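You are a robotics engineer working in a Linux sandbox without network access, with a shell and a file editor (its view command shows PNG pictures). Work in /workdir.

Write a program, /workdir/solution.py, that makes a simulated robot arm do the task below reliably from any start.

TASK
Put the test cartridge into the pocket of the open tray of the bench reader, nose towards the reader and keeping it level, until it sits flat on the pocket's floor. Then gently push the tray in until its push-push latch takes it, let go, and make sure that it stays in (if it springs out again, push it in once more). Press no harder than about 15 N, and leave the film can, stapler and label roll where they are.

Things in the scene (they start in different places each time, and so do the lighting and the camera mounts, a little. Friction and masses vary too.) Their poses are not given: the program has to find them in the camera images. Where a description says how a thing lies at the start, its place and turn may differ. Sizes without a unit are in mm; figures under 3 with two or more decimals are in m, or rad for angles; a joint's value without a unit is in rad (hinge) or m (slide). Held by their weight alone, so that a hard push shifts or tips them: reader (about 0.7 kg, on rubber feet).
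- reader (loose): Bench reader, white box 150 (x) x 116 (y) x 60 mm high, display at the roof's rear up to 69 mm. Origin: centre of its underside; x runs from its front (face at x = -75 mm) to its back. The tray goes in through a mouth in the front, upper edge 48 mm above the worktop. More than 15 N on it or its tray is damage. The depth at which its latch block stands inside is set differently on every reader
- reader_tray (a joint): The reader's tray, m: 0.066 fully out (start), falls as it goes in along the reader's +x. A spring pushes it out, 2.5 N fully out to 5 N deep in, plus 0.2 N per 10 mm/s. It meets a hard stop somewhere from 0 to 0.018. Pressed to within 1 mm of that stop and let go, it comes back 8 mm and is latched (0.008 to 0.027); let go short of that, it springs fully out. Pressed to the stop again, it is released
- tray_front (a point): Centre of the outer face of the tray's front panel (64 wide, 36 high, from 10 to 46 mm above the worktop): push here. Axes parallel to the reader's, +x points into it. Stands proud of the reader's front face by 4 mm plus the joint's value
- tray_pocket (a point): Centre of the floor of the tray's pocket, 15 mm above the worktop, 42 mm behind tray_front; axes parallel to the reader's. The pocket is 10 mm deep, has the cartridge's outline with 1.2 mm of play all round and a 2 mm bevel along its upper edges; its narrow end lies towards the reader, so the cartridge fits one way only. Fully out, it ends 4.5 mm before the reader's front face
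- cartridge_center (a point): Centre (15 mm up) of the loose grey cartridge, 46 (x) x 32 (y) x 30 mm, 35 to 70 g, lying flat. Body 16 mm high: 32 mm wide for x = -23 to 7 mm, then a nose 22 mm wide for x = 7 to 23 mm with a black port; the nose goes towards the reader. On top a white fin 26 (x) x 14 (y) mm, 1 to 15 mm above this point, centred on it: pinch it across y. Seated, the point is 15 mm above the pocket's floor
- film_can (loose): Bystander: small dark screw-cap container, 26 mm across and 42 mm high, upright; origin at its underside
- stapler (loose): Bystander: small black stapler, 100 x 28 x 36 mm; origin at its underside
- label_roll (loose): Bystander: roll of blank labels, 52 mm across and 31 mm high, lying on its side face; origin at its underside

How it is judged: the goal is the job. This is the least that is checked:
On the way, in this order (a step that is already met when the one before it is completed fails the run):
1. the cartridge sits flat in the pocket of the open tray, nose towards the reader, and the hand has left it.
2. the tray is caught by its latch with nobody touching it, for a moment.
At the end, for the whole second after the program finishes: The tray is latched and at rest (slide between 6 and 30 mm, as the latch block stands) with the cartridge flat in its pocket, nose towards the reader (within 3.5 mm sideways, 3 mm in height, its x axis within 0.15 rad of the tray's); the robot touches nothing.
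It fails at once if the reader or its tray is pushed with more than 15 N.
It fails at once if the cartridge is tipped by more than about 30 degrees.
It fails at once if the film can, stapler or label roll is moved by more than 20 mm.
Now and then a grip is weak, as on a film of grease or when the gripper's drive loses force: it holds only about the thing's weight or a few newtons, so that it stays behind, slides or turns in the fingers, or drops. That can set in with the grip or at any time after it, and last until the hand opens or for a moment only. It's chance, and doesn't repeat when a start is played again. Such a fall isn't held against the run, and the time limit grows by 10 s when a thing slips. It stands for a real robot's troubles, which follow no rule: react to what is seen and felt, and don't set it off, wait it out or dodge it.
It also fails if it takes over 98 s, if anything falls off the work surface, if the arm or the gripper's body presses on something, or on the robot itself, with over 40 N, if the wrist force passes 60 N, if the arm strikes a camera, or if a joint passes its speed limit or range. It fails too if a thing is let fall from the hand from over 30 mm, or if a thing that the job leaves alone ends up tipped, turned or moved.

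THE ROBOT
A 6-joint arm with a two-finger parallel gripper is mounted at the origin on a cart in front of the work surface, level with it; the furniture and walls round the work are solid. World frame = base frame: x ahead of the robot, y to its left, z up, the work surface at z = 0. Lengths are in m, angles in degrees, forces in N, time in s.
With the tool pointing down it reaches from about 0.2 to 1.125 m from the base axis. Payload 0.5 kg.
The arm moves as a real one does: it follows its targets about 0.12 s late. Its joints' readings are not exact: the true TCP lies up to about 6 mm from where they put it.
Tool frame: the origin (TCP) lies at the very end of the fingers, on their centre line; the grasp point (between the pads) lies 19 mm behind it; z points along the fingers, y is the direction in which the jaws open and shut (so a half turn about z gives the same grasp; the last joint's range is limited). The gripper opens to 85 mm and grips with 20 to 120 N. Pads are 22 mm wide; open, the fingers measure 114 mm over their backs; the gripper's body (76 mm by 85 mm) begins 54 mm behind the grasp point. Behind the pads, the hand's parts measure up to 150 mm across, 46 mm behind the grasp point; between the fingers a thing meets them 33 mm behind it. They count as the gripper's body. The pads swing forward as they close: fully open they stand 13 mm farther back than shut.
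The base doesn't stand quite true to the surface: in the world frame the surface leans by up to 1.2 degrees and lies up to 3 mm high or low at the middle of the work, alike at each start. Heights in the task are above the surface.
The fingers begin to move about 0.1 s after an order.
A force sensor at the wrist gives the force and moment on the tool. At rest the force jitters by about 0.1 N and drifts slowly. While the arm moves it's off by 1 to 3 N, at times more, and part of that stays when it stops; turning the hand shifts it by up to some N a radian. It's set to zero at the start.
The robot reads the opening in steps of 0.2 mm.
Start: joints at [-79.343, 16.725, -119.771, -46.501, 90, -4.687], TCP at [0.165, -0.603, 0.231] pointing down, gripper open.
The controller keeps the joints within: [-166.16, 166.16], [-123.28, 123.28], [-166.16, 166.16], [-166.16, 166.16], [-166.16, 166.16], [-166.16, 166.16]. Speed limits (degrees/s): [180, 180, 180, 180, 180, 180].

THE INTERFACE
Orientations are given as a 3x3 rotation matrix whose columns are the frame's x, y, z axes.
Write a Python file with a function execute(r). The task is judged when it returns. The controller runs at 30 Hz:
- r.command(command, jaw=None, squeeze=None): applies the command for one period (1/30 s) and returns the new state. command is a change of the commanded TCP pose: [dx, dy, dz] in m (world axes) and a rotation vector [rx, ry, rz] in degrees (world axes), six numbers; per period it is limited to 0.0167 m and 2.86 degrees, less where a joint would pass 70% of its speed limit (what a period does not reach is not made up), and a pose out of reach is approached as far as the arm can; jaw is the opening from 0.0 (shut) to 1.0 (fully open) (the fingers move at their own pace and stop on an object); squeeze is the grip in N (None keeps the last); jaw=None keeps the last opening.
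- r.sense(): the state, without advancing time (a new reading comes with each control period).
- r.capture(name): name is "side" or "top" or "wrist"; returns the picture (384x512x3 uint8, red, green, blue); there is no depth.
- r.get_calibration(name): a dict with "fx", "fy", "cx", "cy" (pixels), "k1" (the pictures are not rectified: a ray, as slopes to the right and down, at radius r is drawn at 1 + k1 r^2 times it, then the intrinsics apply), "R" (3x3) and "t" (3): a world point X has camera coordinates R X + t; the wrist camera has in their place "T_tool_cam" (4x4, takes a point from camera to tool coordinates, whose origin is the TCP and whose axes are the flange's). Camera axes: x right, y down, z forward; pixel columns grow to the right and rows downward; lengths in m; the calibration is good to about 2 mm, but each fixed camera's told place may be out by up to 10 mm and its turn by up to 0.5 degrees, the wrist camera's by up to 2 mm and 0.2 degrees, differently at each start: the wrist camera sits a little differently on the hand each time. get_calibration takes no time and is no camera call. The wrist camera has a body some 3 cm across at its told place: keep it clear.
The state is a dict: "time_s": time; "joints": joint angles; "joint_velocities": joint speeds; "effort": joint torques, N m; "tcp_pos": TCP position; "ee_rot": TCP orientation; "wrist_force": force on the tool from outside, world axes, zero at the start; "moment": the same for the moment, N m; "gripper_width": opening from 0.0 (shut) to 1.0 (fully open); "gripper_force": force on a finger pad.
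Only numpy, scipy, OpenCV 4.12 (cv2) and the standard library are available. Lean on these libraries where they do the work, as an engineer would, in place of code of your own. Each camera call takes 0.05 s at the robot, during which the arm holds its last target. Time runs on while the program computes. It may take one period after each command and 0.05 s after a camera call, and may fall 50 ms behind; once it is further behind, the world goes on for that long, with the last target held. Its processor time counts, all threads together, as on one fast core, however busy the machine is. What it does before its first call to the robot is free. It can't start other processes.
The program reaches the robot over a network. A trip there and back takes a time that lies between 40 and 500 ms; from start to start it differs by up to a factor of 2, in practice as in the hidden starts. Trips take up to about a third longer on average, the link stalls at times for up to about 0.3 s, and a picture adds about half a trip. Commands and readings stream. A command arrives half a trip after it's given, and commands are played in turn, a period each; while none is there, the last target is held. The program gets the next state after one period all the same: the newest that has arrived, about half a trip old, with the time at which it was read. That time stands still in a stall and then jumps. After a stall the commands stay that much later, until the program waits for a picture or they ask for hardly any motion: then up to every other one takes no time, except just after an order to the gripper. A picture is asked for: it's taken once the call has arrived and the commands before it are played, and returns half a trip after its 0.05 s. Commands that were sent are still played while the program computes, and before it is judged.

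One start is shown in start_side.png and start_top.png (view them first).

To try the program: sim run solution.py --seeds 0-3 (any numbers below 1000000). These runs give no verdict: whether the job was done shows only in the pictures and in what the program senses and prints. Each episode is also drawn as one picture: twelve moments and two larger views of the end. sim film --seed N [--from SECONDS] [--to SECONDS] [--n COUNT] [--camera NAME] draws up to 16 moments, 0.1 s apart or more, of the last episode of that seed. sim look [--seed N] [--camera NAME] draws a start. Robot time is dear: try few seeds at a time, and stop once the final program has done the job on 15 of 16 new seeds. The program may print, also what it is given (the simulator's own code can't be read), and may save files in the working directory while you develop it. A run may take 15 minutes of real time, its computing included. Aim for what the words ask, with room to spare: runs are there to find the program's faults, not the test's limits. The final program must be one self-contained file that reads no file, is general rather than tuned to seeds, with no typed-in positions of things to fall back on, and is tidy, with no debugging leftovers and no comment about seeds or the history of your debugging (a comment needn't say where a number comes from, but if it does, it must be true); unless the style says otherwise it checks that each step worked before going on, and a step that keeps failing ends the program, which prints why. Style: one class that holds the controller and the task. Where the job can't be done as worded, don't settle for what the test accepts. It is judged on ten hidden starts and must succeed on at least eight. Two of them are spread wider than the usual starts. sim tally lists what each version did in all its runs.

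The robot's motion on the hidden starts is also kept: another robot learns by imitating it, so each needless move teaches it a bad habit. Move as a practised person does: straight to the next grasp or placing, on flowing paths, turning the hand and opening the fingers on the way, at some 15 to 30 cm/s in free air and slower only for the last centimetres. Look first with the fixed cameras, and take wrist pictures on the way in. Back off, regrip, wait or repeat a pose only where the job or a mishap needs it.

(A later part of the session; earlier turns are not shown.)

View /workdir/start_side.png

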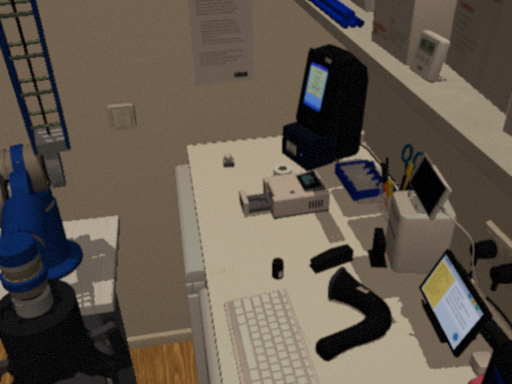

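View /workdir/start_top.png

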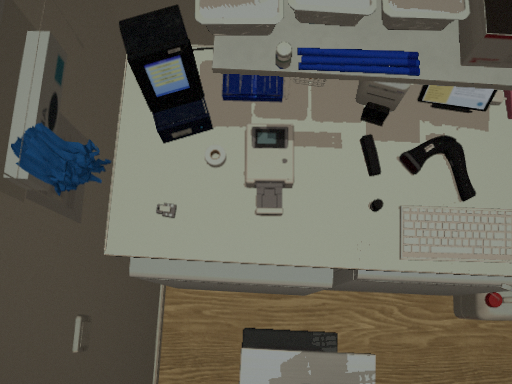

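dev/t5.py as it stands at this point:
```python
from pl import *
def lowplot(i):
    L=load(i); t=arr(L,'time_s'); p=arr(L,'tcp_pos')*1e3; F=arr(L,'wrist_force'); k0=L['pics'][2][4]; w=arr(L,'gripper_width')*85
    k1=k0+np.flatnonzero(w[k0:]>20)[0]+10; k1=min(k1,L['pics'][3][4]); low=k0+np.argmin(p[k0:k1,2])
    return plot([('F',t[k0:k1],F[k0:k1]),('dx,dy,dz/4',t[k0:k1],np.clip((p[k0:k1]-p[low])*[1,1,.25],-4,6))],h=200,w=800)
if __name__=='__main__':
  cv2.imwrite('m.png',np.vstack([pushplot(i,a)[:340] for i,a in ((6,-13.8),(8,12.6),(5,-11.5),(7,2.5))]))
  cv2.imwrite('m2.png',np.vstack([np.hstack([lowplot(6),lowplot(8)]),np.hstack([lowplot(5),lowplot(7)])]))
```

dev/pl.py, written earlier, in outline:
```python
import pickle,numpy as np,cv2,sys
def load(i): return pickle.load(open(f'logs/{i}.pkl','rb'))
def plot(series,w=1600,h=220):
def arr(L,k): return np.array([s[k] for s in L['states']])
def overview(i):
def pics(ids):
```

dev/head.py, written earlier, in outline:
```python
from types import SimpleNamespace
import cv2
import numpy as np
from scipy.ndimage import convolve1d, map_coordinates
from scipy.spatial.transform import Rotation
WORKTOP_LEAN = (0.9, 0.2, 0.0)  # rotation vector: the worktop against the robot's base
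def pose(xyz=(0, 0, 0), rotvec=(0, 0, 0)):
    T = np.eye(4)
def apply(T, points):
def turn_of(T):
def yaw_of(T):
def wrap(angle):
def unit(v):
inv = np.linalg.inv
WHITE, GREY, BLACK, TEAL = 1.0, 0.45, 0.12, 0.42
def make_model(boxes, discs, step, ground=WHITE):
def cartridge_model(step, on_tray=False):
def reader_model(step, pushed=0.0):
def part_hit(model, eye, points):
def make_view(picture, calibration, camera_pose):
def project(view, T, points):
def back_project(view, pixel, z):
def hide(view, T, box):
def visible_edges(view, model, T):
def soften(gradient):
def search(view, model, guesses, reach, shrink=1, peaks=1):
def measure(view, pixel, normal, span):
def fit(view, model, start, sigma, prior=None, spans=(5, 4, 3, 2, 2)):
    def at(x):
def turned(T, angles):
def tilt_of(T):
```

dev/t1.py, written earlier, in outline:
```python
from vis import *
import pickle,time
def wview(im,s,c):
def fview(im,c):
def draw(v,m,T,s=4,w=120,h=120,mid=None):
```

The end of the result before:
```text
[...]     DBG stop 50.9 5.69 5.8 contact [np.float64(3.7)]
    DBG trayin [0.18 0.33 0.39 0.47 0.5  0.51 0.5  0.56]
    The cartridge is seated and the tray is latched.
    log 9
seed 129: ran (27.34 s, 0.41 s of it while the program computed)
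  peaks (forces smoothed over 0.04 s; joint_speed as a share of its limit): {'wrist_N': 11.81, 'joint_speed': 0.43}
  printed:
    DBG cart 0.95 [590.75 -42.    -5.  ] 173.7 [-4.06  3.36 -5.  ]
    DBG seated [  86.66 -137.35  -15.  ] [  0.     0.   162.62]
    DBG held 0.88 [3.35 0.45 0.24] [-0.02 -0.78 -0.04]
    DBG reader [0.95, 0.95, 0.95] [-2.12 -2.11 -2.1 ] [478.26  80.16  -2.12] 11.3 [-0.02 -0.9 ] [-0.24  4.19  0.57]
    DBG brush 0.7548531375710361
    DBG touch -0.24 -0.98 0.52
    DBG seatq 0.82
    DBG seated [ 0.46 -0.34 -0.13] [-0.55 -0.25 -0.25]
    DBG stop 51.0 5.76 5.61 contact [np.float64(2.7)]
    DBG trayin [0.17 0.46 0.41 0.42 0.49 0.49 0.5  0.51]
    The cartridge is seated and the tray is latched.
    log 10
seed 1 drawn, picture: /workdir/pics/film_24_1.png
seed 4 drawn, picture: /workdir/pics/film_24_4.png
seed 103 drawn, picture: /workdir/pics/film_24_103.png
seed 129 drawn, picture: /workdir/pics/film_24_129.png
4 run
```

```bash
cd /workdir/dev; python3 -c "
from t5 import *
cv2.imwrite('m.png',np.vstack([pushplot(i,a)[:170] for i,a in ((11,13),(12,-12),(9,10),(10,11.3))]+[np.hstack([lowplot(11),lowplot(12)]),np.hstack([lowplot(9),lowplot(10)])]))
cv2.imwrite('m2.png',pics([11,12,9,10]))
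for i in (11,12,9,10): q=arr(load(i),'joints'); print(q.min(0).round(),q.max(0).round())
"
```

View /workdir/dev/m.png

View /workdir/dev/m2.png

```text
[ -79.   15. -145.  -96.   90. -163.] [   6.   40. -120.  -46.   92.   -5.]
[ -79.   14. -150. -101.   88. -158.] [  23.   39. -120.  -46.   92.   35.]
[ -79.    4. -156.  -98.   90. -163.] [  17.   39. -120.  -46.   92.   -2.]
[ -79.   14. -152. -102.   90. -163.] [   3.   39. -120.  -46.   92.   -5.]
```

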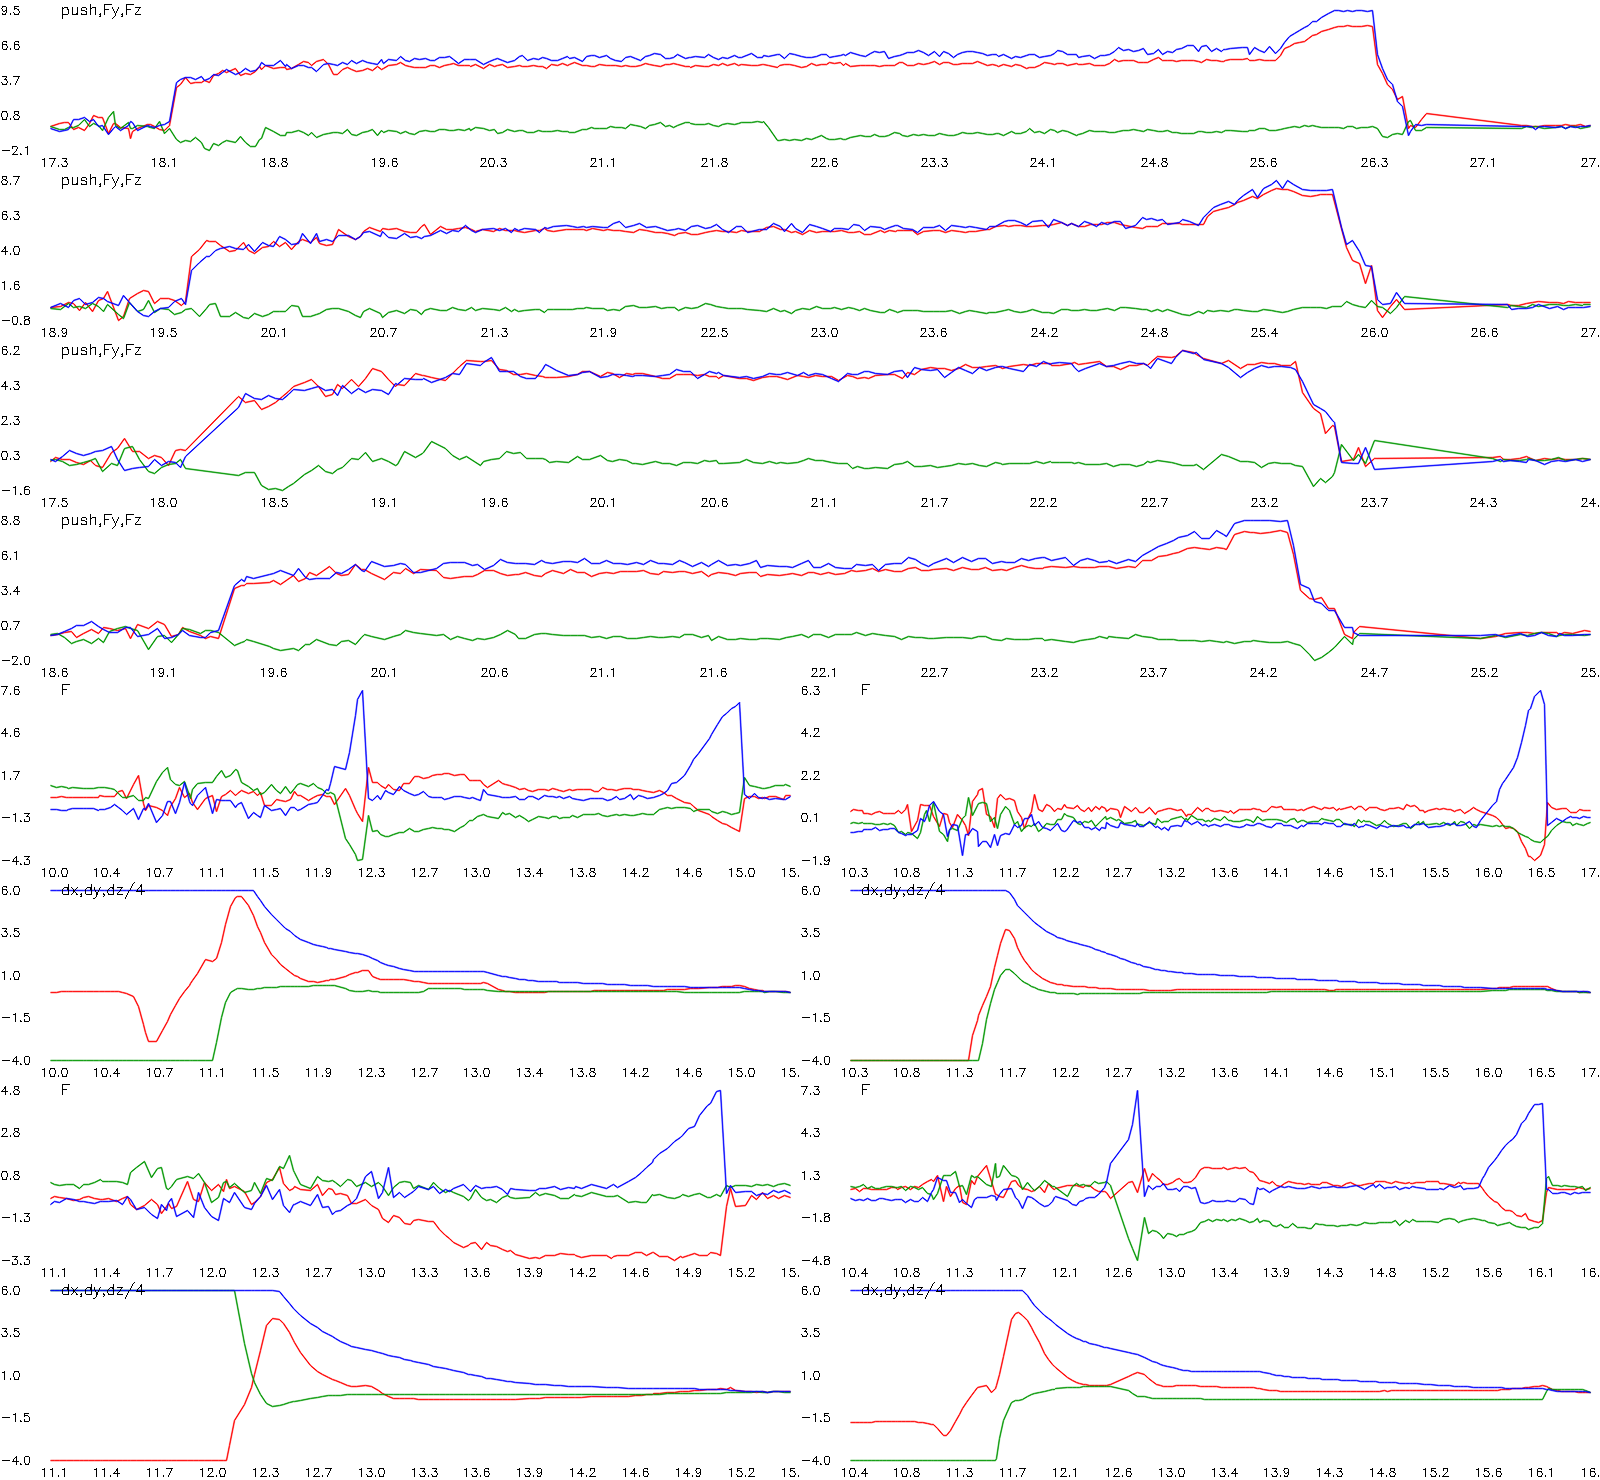

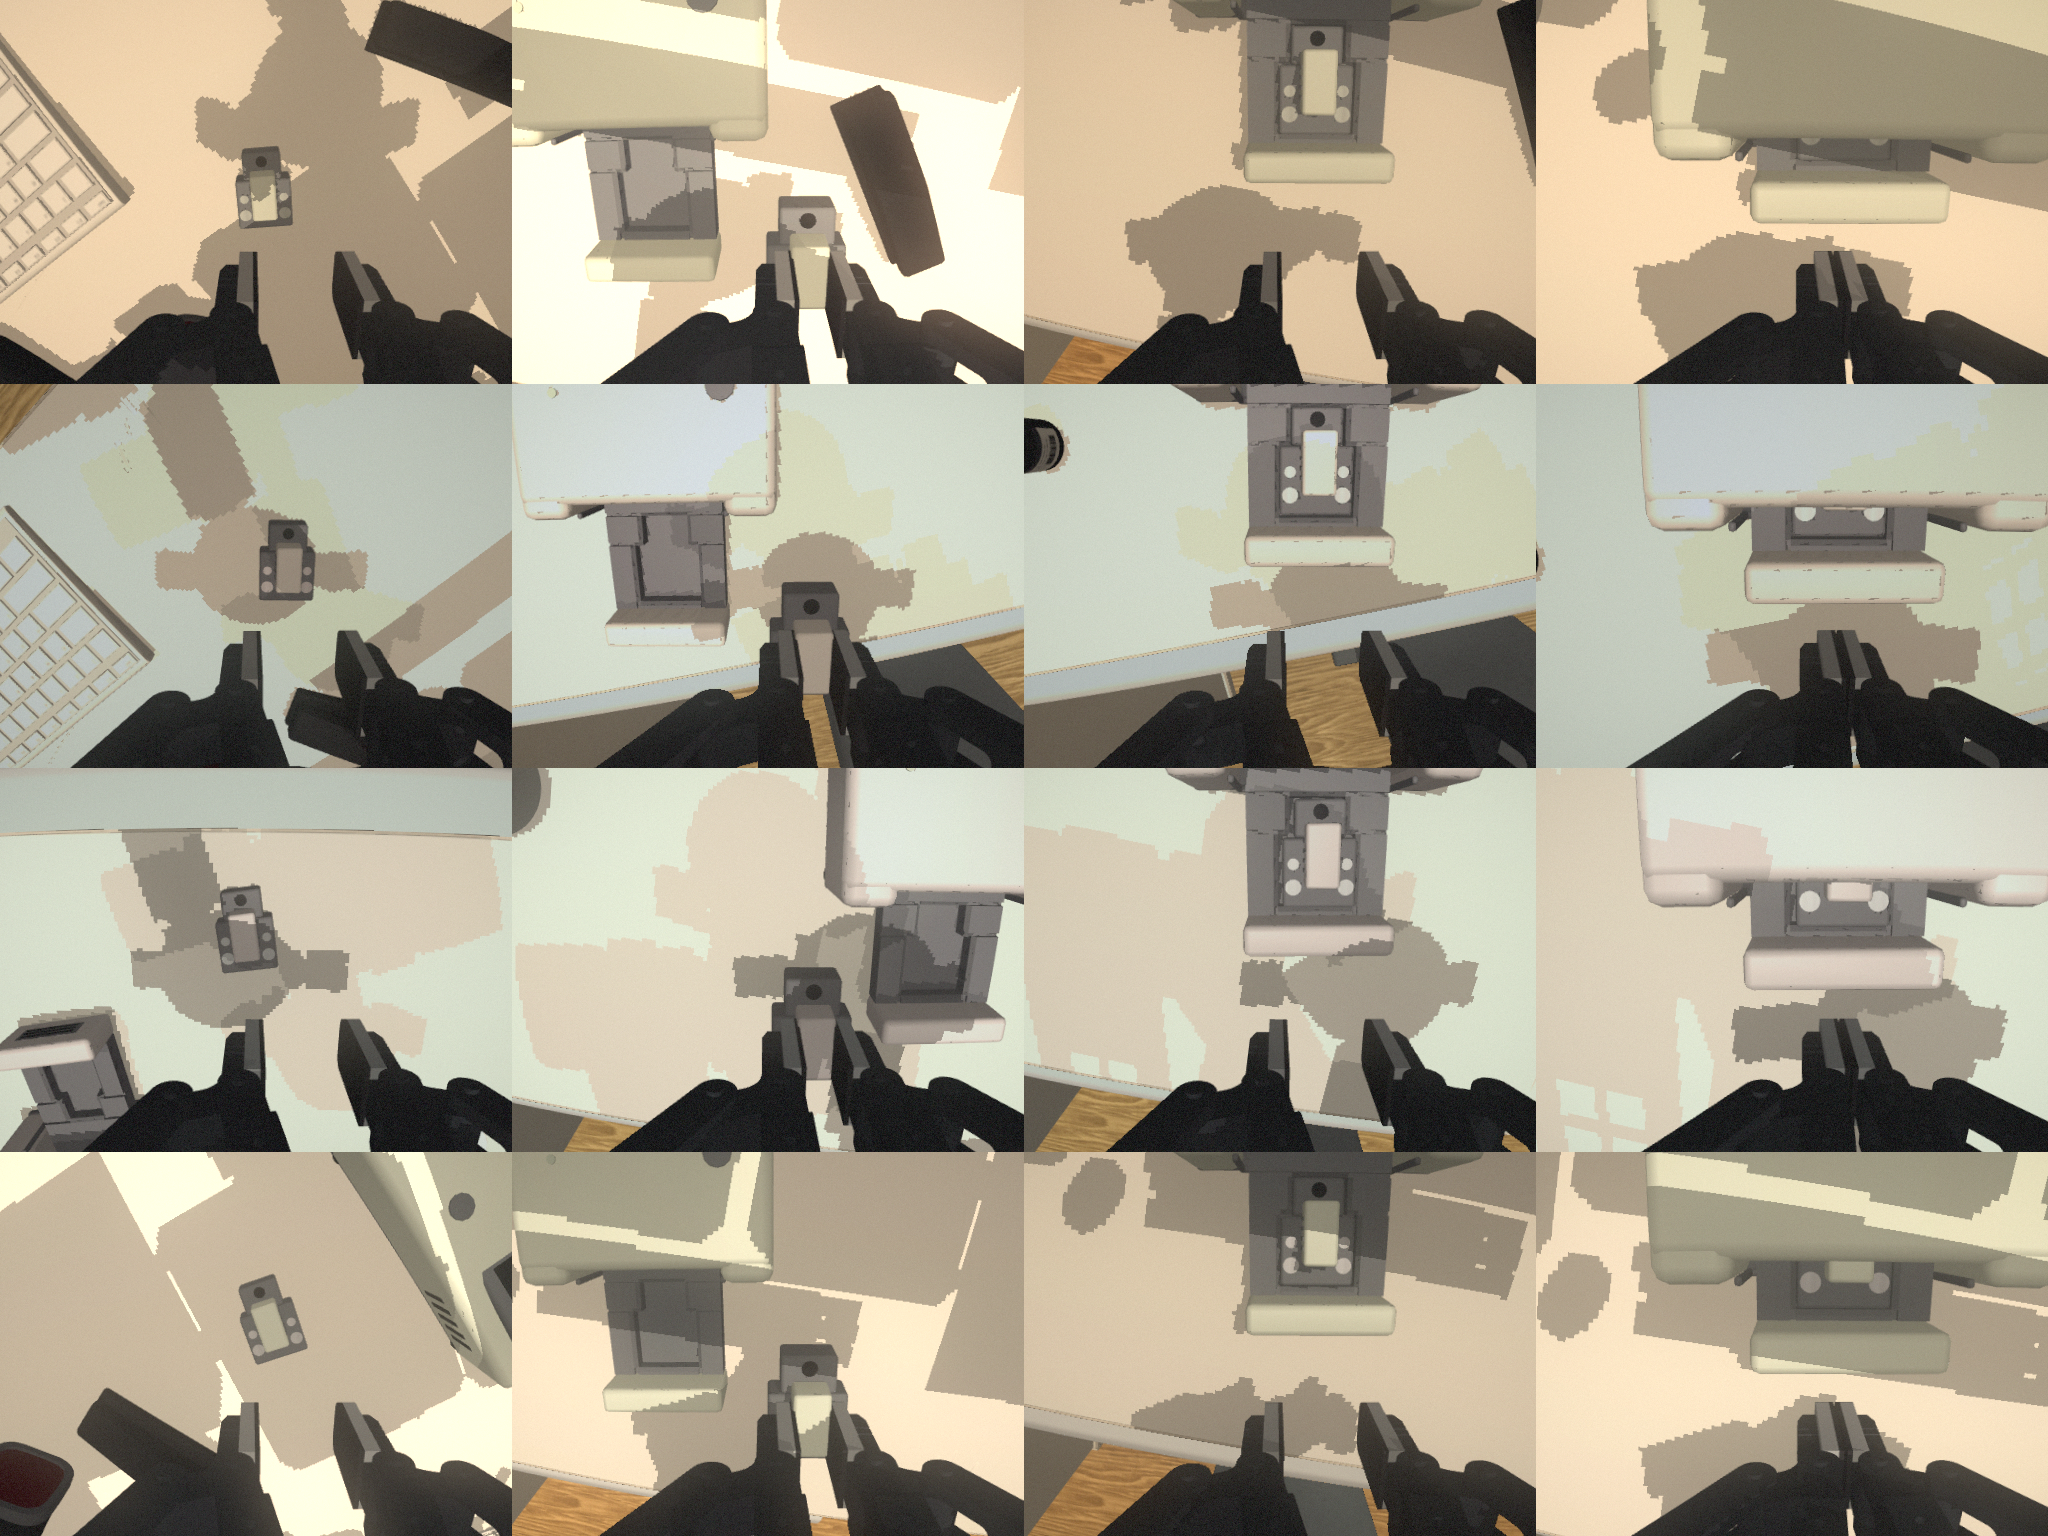

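```bash
cd /workdir/dev; cat > t7.py <<'E'
from pl import *
from head import *
from t1 import wview,show,draw
import t1,head,sys
t1.visible_edges=head.visible_edges
np.set_printoptions(suppress=True,precision=2,linewidth=160)
m=reader_model(2); ct=cartridge_model(1.2,True); cn=cartridge_model(1.2); ims=[]
def hand(s):
    T=pose(s['tcp_pos']*1e3);T[:3,:3]=s['ee_rot'];return T@pose(rotvec=(180,0,0))
def V(p):
    v=wview(*p[1:4]); v.hidden=v.hidden.astype(np.uint8); return v
def rel(A,B): d=inv(A)@B; return np.r_[d[:3,3],turn_of(d)]
for i,T0 in [(11,(526.38,112.77,-.74,13.02)),(12,(438.14,199.96,.32,-11.95)),(9,(505.12,55.15,-3.09,9.94)),(10,(478.26,80.16,-2.12,11.3)),(6,(438.7,129.4,0.4,-13.8)),(5,(513.9,96.8,-2,-11.5)),(7,(496.2,3.4,-3.8,2.5))]:
    L=load(i); p=L['pics'][2]; v=V(p); k=p[4]
    T,q=fit(v,m,levelled(pose(T0[:3],(0,0,T0[3]))),(20,20,10,.4,.4,10),spans=(3,2,2))
    print(i,'side',show(T),'jv',p[2]['joint_velocities'],'settle',rel(hand(p[2]),hand(L['states'][k+3])))
    ims.append(draw(v,m,T,3,170,190,mid=project(v,T,(5,0,25))))
    p=L['pics'][3]; v2=V(p); k=p[4]
    _,C=search(v2,ct,[T@pose((0,0,15))],8)[0]; C,qc=fit(v2,ct,C,(5,5,5,3,3,5))
    T2,q2=fit(v2,m,levelled(C@pose((0,0,-15))),(2,2,2,.4,.4,3),spans=(3,2,2))
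    print('   check tray rel side',rel(T,T2),round(q2,2),'cart in tray',rel(T2,C),'jv',p[2]['joint_velocities'])
    w=arr(L,'gripper_width')*85; k0=L['pics'][2][4]; k1=k0+np.flatnonzero(w[k0:]>14)[0]-8
    nominal=hand(L['pics'][2][2])@pose((0,0,-19.5))
    for sd in (-1,1):
        hide(v,hand(L['pics'][2][2]),((-13,13),(sd*4.2,sd*16.2),(-2,45)));hide(v,hand(L['pics'][2][2]),((-14,14),(sd*10.2,sd*24.2),(15,45)))
    _,H=search(v,cn,[nominal],10)[0]; H,qh=fit(v,cn,H,(5,3,3,.5,3,1),prior=nominal)
    print('   cart at touch by reading',rel(T,hand(L['states'][k1])@inv(hand(L['pics'][2][2]))@H),'F',(L['states'][k1-25]['wrist_force']-L['states'][k0]['wrist_force'])@T[:3,:3])
cv2.imwrite('m.png',np.vstack([np.hstack(ims[:4]),np.hstack(ims[3:])]))
E
python3 t7.py
```

View /workdir/dev/m.png

```text
11 side [526.38 112.78  -0.74  13.02  -0.21  -0.83] jv [ 0.45 -0.05 -0.03 -0.28  0.03  0.05] settle [ 0.18  0.47  0.1  -0.01 -0.03  0.04]
   check tray rel side [ 0.3  -0.39 -0.18  0.17  0.36 -0.33] 0.59 cart in tray [-0.32  0.71 15.38 -1.02 -0.82  0.21] jv [-0.05  0.05 -0.19 -0.04  0.03 -0.03]
   cart at touch by reading [-0.07  0.23 15.48  0.02 -0.05  0.01] F [-0.01 -2.06  0.85]
12 side [438.12 199.97   0.32 -11.94   0.18  -1.18] jv [-0.   -0.27 -0.02 -0.25  0.11  0.03] settle [ 0.15  0.09  0.23  0.03 -0.05 -0.  ]
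   check tray rel side [ 1.86 -0.27 -1.1  -0.27 -0.1   0.01] 0.74 cart in tray [-0.65  0.74 15.28 -0.83 -0.22  0.25] jv [-0.02  0.02  0.03 -0.13 -0.03 -0.05]
   cart at touch by reading [ 0.54  0.34 13.85  0.05 -0.12  0.  ] F [0.02 0.09 0.41]
9 side [505.12  55.14  -3.11   9.94   0.47  -1.16] jv [0.06 0.36 0.2  0.01 0.03 0.05] settle [ 0.26 -0.   -0.13  0.   -0.   -0.01]
   check tray rel side [-2.52 -0.22  0.68 -0.32 -0.26  0.25] 0.56 cart in tray [ 0.34 -1.24 14.93 -1.07  1.32  0.04] jv [-0.25 -0.06 -0.12 -0.16  0.08 -0.06]
   cart at touch by reading [ 0.35 -0.28 16.3   0.01 -0.   -0.07] F [-2.94 -0.09  0.76]
10 side [478.26  80.16  -2.11  11.3   -0.02  -0.9 ] jv [ 0.5  -0.1  -0.05 -0.39  0.07  0.07] settle [ 0.16  0.45  0.12 -0.01 -0.03  0.04]
   check tray rel side [-0.07 -1.21 -0.35  0.05  0.19 -0.28] 0.74 cart in tray [ 0.47  0.89 15.21 -0.6  -0.44  0.04] jv [-0.06 -0.01 -0.2  -0.08  0.04 -0.05]
   cart at touch by reading [ 0.02 -0.01 14.65 -0.   -0.05 -0.02] F [-0.11 -2.47  0.86]
6 side [438.85 129.32   0.71 -13.83   0.03  -1.08] jv [-0.01 -0.22  0.05 -0.28  0.01  0.05] settle [ 0.2   0.07  0.31  0.02 -0.06 -0.  ]
   check tray rel side [ 0.22 -0.2  -0.74 -0.15  0.07  0.02] 0.9 cart in tray [ 0.27  0.89 15.58 -0.8  -0.27  0.01] jv [-0.03  0.07  0.01 -0.16  0.08  0.02]
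   cart at touch by reading [-0.08  0.52 14.83  0.05  0.19  0.06] F [-0.25 -0.42  0.2 ]
5 side [514.04  96.73  -1.75 -11.6    0.43  -1.12] jv [ 0.41 -0.08 -0.18 -0.13 -0.   -0.03] settle [-0.3   0.38  0.03  0.   -0.01  0.05]
   check tray rel side [ 1.35 -0.44  0.34 -0.2  -0.2  -0.27] 0.87 cart in tray [-1.19  0.81 14.14 -0.6  -0.02  0.01] jv [ 0.04 -0.02 -0.03 -0.17  0.04  0.03]
   cart at touch by reading [-0.39  0.62 15.63 -0.02  0.14  0.09] F [ 0.33 -0.01  0.26]
7 side [496.28   3.4   -3.61   2.4    0.63  -1.15] jv [0.01 0.65 0.11 0.06 0.03 0.01] settle [-0.06  0.01 -0.67  0.02  0.07 -0.  ]
   check tray rel side [ 0.99 -0.64  1.23 -0.24 -0.48 -0.02] 0.88 cart in tray [ 0.27  0.3  15.48 -1.11 -0.85  0.28] jv [-0.09 -0.01 -0.03 -0.11  0.07  0.  ]
   cart at touch by reading [ 0.24  0.24 16.59 -0.31  0.04  0.11] F [-0.1  -0.11 -0.1 ]
```

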